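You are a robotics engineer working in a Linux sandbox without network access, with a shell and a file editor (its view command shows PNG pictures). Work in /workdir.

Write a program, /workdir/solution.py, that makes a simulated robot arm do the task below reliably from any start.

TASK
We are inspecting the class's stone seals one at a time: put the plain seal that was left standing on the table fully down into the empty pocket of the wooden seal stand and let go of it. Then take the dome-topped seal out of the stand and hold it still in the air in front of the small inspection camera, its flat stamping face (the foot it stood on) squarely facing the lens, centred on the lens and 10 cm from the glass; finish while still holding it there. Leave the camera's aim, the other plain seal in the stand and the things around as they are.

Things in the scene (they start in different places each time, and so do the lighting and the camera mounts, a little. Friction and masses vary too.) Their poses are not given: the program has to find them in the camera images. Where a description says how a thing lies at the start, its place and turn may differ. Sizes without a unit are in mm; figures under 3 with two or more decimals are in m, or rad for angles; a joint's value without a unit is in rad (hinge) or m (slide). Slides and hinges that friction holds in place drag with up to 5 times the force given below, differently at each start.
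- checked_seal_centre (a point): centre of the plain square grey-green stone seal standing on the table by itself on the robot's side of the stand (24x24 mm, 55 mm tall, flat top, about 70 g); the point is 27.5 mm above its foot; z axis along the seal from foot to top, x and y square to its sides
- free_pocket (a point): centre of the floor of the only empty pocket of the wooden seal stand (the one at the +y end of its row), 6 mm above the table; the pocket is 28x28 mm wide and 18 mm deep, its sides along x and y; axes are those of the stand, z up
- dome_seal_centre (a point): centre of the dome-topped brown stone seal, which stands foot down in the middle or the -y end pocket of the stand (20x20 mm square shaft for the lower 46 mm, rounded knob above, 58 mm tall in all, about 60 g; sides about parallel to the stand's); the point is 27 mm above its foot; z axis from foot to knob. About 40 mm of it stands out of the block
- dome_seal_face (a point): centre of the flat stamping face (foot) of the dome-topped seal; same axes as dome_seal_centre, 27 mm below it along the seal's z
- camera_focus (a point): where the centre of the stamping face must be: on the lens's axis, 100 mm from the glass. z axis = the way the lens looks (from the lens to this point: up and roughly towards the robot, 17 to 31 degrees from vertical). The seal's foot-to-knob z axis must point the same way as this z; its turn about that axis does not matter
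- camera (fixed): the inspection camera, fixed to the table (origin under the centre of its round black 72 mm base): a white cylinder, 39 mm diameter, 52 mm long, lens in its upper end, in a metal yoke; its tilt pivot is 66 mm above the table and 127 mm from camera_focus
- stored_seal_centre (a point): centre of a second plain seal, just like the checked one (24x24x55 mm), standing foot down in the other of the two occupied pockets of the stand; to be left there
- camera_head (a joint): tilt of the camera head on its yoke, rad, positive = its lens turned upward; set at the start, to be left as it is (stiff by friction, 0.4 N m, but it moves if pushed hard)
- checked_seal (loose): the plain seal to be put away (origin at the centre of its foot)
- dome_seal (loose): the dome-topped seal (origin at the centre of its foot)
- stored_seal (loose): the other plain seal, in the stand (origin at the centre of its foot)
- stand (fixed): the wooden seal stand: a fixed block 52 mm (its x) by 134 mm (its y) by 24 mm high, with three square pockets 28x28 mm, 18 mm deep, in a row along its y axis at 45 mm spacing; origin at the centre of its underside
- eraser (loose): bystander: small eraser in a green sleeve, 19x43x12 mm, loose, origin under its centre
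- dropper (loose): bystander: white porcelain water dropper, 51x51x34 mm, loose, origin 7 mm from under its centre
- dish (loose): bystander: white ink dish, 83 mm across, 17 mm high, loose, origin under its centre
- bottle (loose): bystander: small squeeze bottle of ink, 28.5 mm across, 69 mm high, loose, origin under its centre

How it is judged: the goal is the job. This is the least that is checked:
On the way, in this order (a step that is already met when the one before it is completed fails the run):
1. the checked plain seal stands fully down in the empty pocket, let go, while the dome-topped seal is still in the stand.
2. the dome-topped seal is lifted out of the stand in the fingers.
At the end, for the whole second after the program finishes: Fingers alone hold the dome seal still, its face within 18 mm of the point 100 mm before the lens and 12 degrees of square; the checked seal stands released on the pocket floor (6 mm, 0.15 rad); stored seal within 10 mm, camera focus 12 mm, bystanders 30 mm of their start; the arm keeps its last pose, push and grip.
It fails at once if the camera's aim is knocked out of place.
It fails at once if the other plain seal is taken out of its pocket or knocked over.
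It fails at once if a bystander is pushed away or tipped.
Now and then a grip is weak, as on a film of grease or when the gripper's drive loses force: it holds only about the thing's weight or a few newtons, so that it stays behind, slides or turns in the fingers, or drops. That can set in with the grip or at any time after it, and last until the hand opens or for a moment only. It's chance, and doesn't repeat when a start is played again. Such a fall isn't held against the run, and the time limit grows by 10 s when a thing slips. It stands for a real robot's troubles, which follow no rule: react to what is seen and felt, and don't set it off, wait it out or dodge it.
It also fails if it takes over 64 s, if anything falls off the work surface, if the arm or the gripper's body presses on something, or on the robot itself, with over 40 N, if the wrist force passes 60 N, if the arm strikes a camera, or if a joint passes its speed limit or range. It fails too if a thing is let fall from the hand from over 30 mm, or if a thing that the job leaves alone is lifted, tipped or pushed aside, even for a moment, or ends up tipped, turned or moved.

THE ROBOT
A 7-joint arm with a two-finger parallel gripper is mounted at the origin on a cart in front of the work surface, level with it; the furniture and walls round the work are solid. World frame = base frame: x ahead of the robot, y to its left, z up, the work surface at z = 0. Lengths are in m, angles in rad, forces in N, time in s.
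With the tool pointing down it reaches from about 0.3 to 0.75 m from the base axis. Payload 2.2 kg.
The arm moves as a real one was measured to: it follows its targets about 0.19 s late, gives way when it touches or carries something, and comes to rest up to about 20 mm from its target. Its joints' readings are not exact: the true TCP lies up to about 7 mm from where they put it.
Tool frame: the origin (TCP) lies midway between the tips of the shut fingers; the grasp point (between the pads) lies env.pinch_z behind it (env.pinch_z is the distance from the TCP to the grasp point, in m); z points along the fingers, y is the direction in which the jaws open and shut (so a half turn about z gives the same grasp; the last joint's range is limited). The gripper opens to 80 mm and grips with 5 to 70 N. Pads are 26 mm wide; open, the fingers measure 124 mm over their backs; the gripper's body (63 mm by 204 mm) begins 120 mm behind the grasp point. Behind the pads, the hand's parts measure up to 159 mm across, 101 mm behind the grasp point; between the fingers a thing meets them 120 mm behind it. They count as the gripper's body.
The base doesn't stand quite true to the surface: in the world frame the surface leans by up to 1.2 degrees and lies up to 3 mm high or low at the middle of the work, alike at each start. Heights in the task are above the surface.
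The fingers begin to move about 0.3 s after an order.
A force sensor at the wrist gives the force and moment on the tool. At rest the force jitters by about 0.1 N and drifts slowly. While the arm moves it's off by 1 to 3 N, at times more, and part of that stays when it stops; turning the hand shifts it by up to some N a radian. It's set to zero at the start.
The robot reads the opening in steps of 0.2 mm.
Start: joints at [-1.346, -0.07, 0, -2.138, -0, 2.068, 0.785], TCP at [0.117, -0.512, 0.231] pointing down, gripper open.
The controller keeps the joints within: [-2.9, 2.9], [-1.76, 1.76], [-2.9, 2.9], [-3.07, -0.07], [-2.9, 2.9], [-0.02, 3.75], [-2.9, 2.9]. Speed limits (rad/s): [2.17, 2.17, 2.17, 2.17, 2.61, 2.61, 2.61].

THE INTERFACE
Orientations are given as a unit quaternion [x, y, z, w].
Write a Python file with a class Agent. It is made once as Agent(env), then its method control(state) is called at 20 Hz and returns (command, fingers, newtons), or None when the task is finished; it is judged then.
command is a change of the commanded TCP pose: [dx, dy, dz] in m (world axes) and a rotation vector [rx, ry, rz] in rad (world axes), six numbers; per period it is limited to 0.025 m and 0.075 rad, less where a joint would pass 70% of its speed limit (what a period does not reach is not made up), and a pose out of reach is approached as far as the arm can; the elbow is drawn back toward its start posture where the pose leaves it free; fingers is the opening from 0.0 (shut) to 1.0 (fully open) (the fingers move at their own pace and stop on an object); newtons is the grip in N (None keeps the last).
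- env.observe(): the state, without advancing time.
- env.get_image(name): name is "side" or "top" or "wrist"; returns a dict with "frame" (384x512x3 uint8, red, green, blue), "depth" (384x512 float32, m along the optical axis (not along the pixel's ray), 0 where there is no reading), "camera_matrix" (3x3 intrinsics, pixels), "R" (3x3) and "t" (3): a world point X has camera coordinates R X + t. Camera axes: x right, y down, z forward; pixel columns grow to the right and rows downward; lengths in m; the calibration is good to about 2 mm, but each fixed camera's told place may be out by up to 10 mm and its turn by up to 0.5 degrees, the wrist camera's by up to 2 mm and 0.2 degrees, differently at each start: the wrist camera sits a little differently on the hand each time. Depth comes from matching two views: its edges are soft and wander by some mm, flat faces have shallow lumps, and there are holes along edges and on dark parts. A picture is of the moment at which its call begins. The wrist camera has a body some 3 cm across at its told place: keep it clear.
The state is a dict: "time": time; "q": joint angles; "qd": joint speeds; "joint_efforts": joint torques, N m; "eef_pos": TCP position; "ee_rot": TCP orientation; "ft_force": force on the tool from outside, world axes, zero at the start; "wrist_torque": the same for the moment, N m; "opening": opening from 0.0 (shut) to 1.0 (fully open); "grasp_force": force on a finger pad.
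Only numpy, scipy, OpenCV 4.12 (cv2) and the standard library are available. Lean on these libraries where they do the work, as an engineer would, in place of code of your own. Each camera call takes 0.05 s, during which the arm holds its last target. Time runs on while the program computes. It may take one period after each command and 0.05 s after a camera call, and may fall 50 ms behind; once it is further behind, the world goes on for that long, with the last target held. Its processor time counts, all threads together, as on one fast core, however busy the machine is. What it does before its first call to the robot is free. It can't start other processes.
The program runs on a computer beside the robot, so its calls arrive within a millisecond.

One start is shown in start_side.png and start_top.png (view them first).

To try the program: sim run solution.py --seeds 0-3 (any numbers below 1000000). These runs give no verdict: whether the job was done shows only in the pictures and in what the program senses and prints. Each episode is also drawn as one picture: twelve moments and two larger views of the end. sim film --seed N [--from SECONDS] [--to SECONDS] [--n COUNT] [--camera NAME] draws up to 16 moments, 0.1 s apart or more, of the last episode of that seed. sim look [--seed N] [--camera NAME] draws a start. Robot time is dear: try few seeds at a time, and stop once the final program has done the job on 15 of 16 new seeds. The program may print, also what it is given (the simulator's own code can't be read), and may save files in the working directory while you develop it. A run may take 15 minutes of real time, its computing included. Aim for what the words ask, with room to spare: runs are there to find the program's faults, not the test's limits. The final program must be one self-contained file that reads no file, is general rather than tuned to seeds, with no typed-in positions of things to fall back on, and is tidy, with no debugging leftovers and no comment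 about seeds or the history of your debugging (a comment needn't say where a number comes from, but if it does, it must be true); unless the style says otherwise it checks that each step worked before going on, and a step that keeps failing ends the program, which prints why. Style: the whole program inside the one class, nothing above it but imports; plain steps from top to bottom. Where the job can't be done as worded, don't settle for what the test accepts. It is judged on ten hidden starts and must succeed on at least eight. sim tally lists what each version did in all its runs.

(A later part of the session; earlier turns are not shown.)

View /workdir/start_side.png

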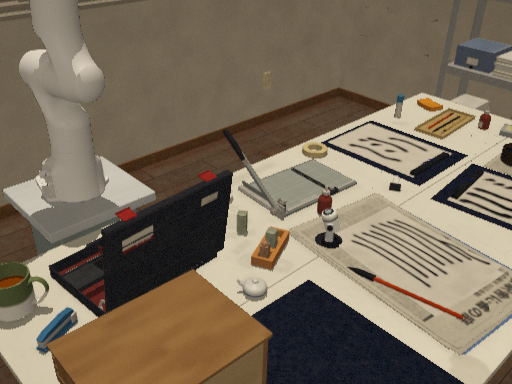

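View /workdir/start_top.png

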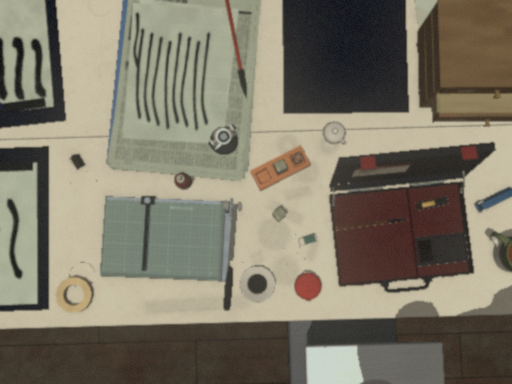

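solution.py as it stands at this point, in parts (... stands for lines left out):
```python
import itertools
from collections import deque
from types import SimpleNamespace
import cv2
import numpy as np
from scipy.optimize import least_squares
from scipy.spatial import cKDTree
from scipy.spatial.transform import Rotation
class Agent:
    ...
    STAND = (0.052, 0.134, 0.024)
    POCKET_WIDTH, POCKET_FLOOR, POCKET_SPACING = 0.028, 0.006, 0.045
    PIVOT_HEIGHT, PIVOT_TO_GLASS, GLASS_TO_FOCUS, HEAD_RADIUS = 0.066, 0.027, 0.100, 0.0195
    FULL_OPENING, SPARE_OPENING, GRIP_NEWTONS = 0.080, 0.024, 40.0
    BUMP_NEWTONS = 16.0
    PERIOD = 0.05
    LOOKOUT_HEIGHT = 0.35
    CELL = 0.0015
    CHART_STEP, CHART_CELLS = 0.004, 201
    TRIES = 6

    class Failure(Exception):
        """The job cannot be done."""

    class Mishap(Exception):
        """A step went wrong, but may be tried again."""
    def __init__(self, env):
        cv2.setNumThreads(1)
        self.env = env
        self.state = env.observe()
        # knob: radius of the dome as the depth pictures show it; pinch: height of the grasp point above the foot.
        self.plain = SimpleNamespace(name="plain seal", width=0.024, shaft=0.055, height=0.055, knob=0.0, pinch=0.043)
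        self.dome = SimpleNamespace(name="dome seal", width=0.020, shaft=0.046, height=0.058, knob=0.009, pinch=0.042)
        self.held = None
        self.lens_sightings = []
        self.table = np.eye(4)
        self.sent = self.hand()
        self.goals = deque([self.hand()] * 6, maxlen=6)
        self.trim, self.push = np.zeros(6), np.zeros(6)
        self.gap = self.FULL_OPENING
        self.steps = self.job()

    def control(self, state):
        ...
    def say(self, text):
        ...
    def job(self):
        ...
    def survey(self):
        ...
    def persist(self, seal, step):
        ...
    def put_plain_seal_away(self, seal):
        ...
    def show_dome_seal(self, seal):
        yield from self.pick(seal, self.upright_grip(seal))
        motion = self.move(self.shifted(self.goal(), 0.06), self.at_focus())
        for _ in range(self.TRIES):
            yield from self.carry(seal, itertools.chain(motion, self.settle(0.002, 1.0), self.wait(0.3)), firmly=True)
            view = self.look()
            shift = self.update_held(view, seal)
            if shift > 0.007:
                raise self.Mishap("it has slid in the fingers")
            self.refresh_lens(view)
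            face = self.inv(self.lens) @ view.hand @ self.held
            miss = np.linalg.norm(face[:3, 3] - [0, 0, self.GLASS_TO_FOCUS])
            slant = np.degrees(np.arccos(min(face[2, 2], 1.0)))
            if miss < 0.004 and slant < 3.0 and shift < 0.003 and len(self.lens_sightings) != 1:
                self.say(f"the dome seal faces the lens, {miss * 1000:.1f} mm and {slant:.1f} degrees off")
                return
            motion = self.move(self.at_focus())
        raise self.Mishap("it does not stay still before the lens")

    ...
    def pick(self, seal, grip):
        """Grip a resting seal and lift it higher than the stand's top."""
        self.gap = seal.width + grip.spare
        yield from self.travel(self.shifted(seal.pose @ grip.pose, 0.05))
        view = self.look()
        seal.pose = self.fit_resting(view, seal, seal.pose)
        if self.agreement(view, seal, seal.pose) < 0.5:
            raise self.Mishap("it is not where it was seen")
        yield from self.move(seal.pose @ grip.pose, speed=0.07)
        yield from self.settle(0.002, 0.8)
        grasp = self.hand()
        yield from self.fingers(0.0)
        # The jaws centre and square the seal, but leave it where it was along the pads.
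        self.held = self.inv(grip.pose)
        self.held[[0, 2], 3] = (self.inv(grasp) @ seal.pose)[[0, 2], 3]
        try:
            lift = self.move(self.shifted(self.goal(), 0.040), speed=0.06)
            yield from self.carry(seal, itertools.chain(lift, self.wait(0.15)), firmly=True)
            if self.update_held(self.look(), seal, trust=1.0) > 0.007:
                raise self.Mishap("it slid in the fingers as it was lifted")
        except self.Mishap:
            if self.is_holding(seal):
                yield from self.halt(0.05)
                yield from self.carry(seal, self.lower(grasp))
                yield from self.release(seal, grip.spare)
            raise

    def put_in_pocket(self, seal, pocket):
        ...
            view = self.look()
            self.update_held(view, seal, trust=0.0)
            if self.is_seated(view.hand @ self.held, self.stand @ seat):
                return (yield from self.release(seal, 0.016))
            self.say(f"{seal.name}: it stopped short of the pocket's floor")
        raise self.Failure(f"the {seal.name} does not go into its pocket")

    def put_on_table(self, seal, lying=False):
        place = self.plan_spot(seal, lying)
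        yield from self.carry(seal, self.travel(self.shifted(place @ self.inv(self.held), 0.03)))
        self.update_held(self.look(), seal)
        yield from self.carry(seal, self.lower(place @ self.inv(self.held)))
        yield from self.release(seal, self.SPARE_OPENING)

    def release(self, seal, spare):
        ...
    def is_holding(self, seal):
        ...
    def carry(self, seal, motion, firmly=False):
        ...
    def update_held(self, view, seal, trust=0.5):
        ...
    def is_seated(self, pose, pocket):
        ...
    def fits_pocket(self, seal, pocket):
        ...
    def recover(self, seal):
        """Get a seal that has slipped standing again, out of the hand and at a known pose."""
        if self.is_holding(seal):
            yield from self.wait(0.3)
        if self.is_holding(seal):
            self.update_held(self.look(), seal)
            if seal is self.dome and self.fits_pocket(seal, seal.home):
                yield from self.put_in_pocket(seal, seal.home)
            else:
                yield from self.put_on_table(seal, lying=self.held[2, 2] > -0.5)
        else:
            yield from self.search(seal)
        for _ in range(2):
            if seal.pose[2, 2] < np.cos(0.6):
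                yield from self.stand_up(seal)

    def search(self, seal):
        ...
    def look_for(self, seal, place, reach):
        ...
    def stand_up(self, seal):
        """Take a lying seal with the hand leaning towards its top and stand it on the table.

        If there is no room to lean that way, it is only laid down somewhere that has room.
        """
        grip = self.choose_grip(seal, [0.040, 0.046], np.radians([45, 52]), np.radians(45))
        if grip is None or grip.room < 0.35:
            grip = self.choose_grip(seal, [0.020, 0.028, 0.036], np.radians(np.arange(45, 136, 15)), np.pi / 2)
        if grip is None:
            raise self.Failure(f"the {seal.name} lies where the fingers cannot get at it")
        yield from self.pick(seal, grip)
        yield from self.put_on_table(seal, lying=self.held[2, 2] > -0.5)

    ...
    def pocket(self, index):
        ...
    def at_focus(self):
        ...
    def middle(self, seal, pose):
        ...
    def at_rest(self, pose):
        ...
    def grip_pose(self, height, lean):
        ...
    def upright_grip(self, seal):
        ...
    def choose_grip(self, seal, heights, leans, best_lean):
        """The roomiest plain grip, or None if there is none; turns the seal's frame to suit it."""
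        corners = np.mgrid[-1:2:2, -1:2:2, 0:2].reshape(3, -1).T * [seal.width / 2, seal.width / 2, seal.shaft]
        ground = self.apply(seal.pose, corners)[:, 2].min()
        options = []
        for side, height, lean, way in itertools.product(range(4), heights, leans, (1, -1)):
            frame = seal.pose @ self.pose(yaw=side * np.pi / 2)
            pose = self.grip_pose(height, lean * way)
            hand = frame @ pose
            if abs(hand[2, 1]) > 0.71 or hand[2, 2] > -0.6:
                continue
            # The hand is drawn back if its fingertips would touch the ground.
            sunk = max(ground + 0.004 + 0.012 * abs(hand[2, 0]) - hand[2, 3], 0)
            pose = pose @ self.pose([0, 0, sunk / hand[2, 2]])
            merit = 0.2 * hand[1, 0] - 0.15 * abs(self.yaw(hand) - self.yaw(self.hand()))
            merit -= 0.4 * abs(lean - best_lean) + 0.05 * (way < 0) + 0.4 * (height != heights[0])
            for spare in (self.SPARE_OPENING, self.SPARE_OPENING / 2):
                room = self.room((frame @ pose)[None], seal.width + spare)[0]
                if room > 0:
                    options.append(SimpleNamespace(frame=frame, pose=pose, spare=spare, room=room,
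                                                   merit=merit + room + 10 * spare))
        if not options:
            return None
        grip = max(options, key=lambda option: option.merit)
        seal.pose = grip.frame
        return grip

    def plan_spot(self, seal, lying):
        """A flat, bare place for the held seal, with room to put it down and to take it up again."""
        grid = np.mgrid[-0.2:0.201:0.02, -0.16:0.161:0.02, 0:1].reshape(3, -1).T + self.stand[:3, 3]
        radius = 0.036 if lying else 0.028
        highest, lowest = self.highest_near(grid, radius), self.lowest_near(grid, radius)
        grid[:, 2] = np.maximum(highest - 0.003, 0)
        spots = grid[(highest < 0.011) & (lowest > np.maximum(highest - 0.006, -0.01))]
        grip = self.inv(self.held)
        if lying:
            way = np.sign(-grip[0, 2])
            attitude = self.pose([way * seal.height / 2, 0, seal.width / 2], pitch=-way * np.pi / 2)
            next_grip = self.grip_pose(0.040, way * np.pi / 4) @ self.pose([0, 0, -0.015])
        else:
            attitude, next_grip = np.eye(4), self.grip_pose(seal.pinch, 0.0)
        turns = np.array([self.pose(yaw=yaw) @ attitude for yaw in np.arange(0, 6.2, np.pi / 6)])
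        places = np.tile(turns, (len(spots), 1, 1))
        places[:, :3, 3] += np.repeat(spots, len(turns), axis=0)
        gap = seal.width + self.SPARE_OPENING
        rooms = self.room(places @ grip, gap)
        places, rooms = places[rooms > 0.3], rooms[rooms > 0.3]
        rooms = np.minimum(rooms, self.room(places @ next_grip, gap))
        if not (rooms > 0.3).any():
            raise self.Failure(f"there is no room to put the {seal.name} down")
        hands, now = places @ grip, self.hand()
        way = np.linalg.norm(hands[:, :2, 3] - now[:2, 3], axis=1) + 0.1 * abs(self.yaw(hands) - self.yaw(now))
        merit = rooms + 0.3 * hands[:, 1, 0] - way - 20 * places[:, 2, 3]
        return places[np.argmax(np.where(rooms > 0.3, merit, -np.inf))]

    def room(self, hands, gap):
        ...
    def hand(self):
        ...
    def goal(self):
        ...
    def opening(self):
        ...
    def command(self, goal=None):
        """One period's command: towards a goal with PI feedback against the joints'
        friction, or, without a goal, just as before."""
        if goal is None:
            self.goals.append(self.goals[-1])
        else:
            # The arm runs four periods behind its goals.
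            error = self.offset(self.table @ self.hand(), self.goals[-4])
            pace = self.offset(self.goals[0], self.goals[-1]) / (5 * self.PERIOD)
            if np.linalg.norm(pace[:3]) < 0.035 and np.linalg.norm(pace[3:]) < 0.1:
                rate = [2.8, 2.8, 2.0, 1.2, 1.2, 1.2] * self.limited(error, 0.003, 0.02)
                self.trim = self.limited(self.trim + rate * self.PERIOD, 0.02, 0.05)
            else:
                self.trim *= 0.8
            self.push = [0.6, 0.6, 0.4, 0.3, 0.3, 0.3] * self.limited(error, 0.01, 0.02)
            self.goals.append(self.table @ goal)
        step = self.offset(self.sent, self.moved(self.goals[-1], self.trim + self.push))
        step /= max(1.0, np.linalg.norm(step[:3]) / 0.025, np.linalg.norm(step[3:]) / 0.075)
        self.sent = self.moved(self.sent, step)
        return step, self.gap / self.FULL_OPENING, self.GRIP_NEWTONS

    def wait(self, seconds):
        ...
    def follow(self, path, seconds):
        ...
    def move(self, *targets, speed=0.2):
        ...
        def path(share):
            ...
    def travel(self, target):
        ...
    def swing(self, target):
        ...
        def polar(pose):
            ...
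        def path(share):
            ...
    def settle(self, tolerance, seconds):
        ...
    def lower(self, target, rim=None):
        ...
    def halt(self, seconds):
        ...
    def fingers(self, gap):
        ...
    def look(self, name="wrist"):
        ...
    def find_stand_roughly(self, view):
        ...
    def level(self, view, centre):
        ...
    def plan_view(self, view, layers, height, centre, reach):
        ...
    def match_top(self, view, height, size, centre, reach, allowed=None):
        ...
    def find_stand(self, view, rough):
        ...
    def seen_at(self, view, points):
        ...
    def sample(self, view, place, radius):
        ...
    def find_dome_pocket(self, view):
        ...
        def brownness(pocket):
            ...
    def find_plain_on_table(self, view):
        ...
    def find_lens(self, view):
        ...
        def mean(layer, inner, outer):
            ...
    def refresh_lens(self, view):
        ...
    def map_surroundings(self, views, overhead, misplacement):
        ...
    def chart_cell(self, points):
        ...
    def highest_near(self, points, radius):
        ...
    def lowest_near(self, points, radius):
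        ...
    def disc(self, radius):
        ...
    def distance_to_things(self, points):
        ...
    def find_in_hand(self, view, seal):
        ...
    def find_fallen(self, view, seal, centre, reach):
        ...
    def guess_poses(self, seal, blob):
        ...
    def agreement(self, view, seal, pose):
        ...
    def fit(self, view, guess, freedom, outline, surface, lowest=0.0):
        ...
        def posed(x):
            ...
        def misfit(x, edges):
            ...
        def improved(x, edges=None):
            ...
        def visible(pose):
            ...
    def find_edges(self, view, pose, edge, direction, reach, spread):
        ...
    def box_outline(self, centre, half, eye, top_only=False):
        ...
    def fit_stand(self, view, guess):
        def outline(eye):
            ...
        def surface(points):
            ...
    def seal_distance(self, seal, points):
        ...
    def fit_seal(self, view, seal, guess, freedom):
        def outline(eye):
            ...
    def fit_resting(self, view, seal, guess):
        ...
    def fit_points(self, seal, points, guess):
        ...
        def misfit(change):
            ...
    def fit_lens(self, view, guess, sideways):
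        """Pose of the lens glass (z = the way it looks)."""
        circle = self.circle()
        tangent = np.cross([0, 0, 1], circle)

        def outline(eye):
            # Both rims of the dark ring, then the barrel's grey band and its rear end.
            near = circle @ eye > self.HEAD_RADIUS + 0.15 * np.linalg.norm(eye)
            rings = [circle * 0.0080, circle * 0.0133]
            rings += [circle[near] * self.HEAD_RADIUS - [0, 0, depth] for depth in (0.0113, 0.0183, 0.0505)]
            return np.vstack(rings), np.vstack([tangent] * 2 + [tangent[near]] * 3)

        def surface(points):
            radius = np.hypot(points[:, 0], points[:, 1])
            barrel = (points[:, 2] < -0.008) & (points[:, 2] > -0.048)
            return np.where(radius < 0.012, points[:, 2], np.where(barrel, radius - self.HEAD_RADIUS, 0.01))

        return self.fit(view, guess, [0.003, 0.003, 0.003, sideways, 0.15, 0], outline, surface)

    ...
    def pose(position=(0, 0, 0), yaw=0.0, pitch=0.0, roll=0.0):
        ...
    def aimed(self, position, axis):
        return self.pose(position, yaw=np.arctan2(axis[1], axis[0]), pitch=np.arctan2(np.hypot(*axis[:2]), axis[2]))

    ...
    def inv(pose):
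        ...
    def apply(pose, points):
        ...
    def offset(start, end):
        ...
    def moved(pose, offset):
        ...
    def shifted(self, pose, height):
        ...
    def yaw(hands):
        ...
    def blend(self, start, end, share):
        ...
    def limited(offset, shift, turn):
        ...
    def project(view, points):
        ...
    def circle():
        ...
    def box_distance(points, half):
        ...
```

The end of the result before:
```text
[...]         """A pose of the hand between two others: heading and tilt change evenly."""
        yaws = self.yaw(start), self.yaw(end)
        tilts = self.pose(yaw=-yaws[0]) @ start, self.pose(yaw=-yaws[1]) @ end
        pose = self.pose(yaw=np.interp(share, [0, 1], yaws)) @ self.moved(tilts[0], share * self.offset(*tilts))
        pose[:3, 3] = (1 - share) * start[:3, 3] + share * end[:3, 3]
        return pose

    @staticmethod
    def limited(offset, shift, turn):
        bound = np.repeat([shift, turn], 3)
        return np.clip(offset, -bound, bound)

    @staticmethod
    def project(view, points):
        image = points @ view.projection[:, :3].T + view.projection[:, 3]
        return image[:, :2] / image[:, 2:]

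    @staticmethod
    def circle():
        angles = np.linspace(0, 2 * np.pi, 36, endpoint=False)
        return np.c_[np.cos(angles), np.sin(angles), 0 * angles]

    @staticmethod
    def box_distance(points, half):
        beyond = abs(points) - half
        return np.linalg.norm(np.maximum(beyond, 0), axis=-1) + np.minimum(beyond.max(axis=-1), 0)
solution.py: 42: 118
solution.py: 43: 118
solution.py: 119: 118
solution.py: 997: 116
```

```bash
cd /workdir; python3 - <<'E'
s=open('solution.py').read()
def rep(a,b):
    global s
    assert a in s,a
    s=s.replace(a,b)
rep('''        # knob: radius of the dome as the depth pictures show it; pinch: height of the grasp point above the foot.
        self.plain = SimpleNamespace(name="plain seal", width=0.024, shaft=0.055, height=0.055, knob=0.0, pinch=0.043)
        self.dome = SimpleNamespace(name="dome seal", width=0.020, shaft=0.046, height=0.058, knob=0.009, pinch=0.042)
        self.held = None
        self.lens_sightings = []
        self.table = np.eye(4)
        self.sent = self.hand()
        self.goals = deque([self.hand()] * 6, maxlen=6)
        self.trim, self.push = np.zeros(6), np.zeros(6)
        self.gap = self.FULL_OPENING
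''','''        # knob: radius of the dome; pinch: height of the grasp point above the foot.
        self.plain = SimpleNamespace(name="plain seal", width=0.024, shaft=0.055, height=0.055,
                                     knob=0.0, pinch=0.043, pose=None)
        self.dome = SimpleNamespace(name="dome seal", width=0.020, shaft=0.046, height=0.058,
                                    knob=0.009, pinch=0.042, pose=None, home=None)
        self.other = None                               # the seal that is not being handled
        self.held = None                                # the held seal's pose in the hand
        self.table = np.eye(4)                          # the table frame in the world
        self.stand = self.lens = self.lookouts = self.chart = self.obstacles = None
        self.lens_sightings = []
        self.sent = self.hand()                         # the commanded pose, in the world
        self.goals = deque([self.sent] * 6, maxlen=6)   # the latest goals, in the world
        self.trim, self.push = np.zeros(6), np.zeros(6)  # integral and proportional feedback
        self.gap = self.FULL_OPENING                    # the commanded opening
''')
import re
a=s.index("        self.other = None");b=s.index("        self.steps = self.job()")
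s=s[:a]+''.join((l.split('#')[0].rstrip().ljust(58)+'#'+l.split('#')[1] if '#' in l else l) for l in s[a:b].splitlines(True))+s[b:]
rep('''        for _ in range(self.TRIES):
            yield from self.carry(seal, itertools.chain(motion, self.settle(0.002, 1.0), self.wait(0.3)), firmly=True)
''','''        for corrections in range(self.TRIES):
            motion = itertools.chain(motion, self.settle(0.002, 1.0), self.wait(0.3))
            yield from self.carry(seal, motion, firmly=True)
''')
rep("if miss < 0.004 and slant < 3.0 and shift < 0.003 and len(self.lens_sightings) != 1:","if corrections > 0 and miss < 0.004 and slant < 3.0 and shift < 0.003:")
rep('''            if self.is_holding(seal):
                yield from self.halt(0.05)''','''            # A seal that has hardly left its place is set straight back.
            if self.is_holding(seal) and self.hand()[2, 3] < grasp[2, 3] + 0.010:
                yield from self.halt(0.05)''')
rep("The roomiest plain grip, or None if there is none; turns the seal's frame to suit it.","The best grip that has room, or None if there is none; turns the seal's frame to suit it.")
rep('''        way = np.linalg.norm(hands[:, :2, 3] - now[:2, 3], axis=1) + 0.1 * abs(self.yaw(hands) - self.yaw(now))
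        merit = rooms + 0.3 * hands[:, 1, 0] - way - 20 * places[:, 2, 3]''','''        distance = np.linalg.norm(hands[:, :2, 3] - now[:2, 3], axis=1)
        turning = abs(self.yaw(hands) - self.yaw(now))
        merit = rooms + 0.3 * hands[:, 1, 0] - distance - 0.1 * turning - 20 * places[:, 2, 3]''')
rep("The arm runs four periods","The arm runs about four periods")
rep('''        return self.pose(position, yaw=np.arctan2(axis[1], axis[0]), pitch=np.arctan2(np.hypot(*axis[:2]), axis[2]))''','''        """A pose whose z axis is the given one and whose y axis is level."""
        tilt = np.arctan2(np.hypot(axis[0], axis[1]), axis[2])
        return self.pose(position, yaw=np.arctan2(axis[1], axis[0]), pitch=tilt)''')
rep('''    def put_on_table(self, seal, lying=False):
        place = self.plan_spot(seal, lying)''','''    def put_on_table(self, seal):
        """Stand the held seal on a bare place, or lay it there if the hand holds it crosswise."""
        place = self.plan_spot(seal, lying=self.held[2, 2] > -0.5)''')
rep("self.put_on_table(seal, lying=self.held[2, 2] > -0.5)","self.put_on_table(seal)")
rep("    CELL = 0.0015\n    CHART_STEP, CHART_CELLS = 0.004, 201\n","    CELL = 0.0015                            # grid of the views redrawn from above\n    CHART_STEP, CHART_CELLS = 0.004, 201     # grid of the height chart\n")
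rep('''"""Pose of the lens glass (z = the way it looks)."""''','''"""Pose of the lens glass (z = the way it looks); `sideways` is how far its heading may be out."""''')
rep('''        """One period's command: towards a goal with PI feedback against the joints'
        friction, or, without a goal, just as before."""''','''        """One period's command, with PI feedback against joint friction; no goal means hold."""''')
open('solution.py','w').write(s)
E
sim run solution.py --seeds 100-107
```

```text
seed 100: ran (27.19 s, 0.39 s of it while the program computed)
  peaks (forces smoothed over 0.04 s; joint_speed as a share of its limit): {'wrist_N': 10.17, 'joint_speed': 0.41}
  printed:
     17.4 s  the plain seal stands in its pocket
     25.8 s  the dome seal faces the lens, 0.5 mm and 0.1 degrees off
seed 101: ran (30.35 s, 0.4 s of it while the program computed)
  peaks (forces smoothed over 0.04 s; joint_speed as a share of its limit): {'wrist_N': 3.8, 'joint_speed': 0.47}
  printed:
     14.8 s  plain seal: it stopped short of the pocket's floor
     20.2 s  the plain seal stands in its pocket
     28.9 s  the dome seal faces the lens, 1.8 mm and 0.1 degrees off
seed 102: ran (27.4 s, 0.5 s of it while the program computed)
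  peaks (forces smoothed over 0.04 s; joint_speed as a share of its limit): {'wrist_N': 4.68, 'joint_speed': 0.39}
  printed:
     17.0 s  the plain seal stands in its pocket
     26.1 s  the dome seal faces the lens, 2.4 mm and 0.4 degrees off
seed 103: ran (28.69 s, 0.49 s of it while the program computed)
  peaks (forces smoothed over 0.04 s; joint_speed as a share of its limit): {'wrist_N': 3.68, 'joint_speed': 0.45}
  printed:
     18.7 s  the plain seal stands in its pocket
     27.3 s  the dome seal faces the lens, 2.4 mm and 0.1 degrees off
seed 104: ran (27.62 s, 0.47 s of it while the program computed)
  peaks (forces smoothed over 0.04 s; joint_speed as a share of its limit): {'wrist_N': 3.64, 'joint_speed': 0.41}
  printed:
     17.4 s  the plain seal stands in its pocket
     26.2 s  the dome seal faces the lens, 0.5 mm and 0.5 degrees off
seed 105: ran (27.71 s, 0.46 s of it while the program computed)
  peaks (forces smoothed over 0.04 s; joint_speed as a share of its limit): {'wrist_N': 5.47, 'joint_speed': 0.41}
  printed:
     17.0 s  the plain seal stands in its pocket
     26.3 s  the dome seal faces the lens, 2.4 mm and 1.1 degrees off
seed 106: ran (32.27 s, 0.32 s of it while the program computed)
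  peaks (forces smoothed over 0.04 s; joint_speed as a share of its limit): {'wrist_N': 4.74, 'joint_speed': 0.41}
  printed:
     12.1 s  plain seal: the grip has gone weak
     22.4 s  the plain seal stands in its pocket
     30.9 s  the dome seal faces the lens, 0.5 mm and 1.1 degrees off
seed 107: ran (26.76 s, 0.46 s of it while the program computed)
  peaks (forces smoothed over 0.04 s; joint_speed as a share of its limit): {'wrist_N': 6.74, 'joint_speed': 0.38}
  printed:
     16.6 s  the plain seal stands in its pocket
     25.4 s  the dome seal faces the lens, 2.3 mm and 1.0 degrees off
seed 100 drawn, picture: /workdir/pics/film_48_100.png
seed 101 drawn, picture: /workdir/pics/film_48_101.png
seed 102 drawn, picture: /workdir/pics/film_48_102.png
seed 103 drawn, picture: /workdir/pics/film_48_103.png
seed 104 drawn, picture: /workdir/pics/film_48_104.png
seed 105 drawn, picture: /workdir/pics/film_48_105.png
seed 106 drawn, picture: /workdir/pics/film_48_106.png
seed 107 drawn, picture: /workdir/pics/film_48_107.png
8 run
```

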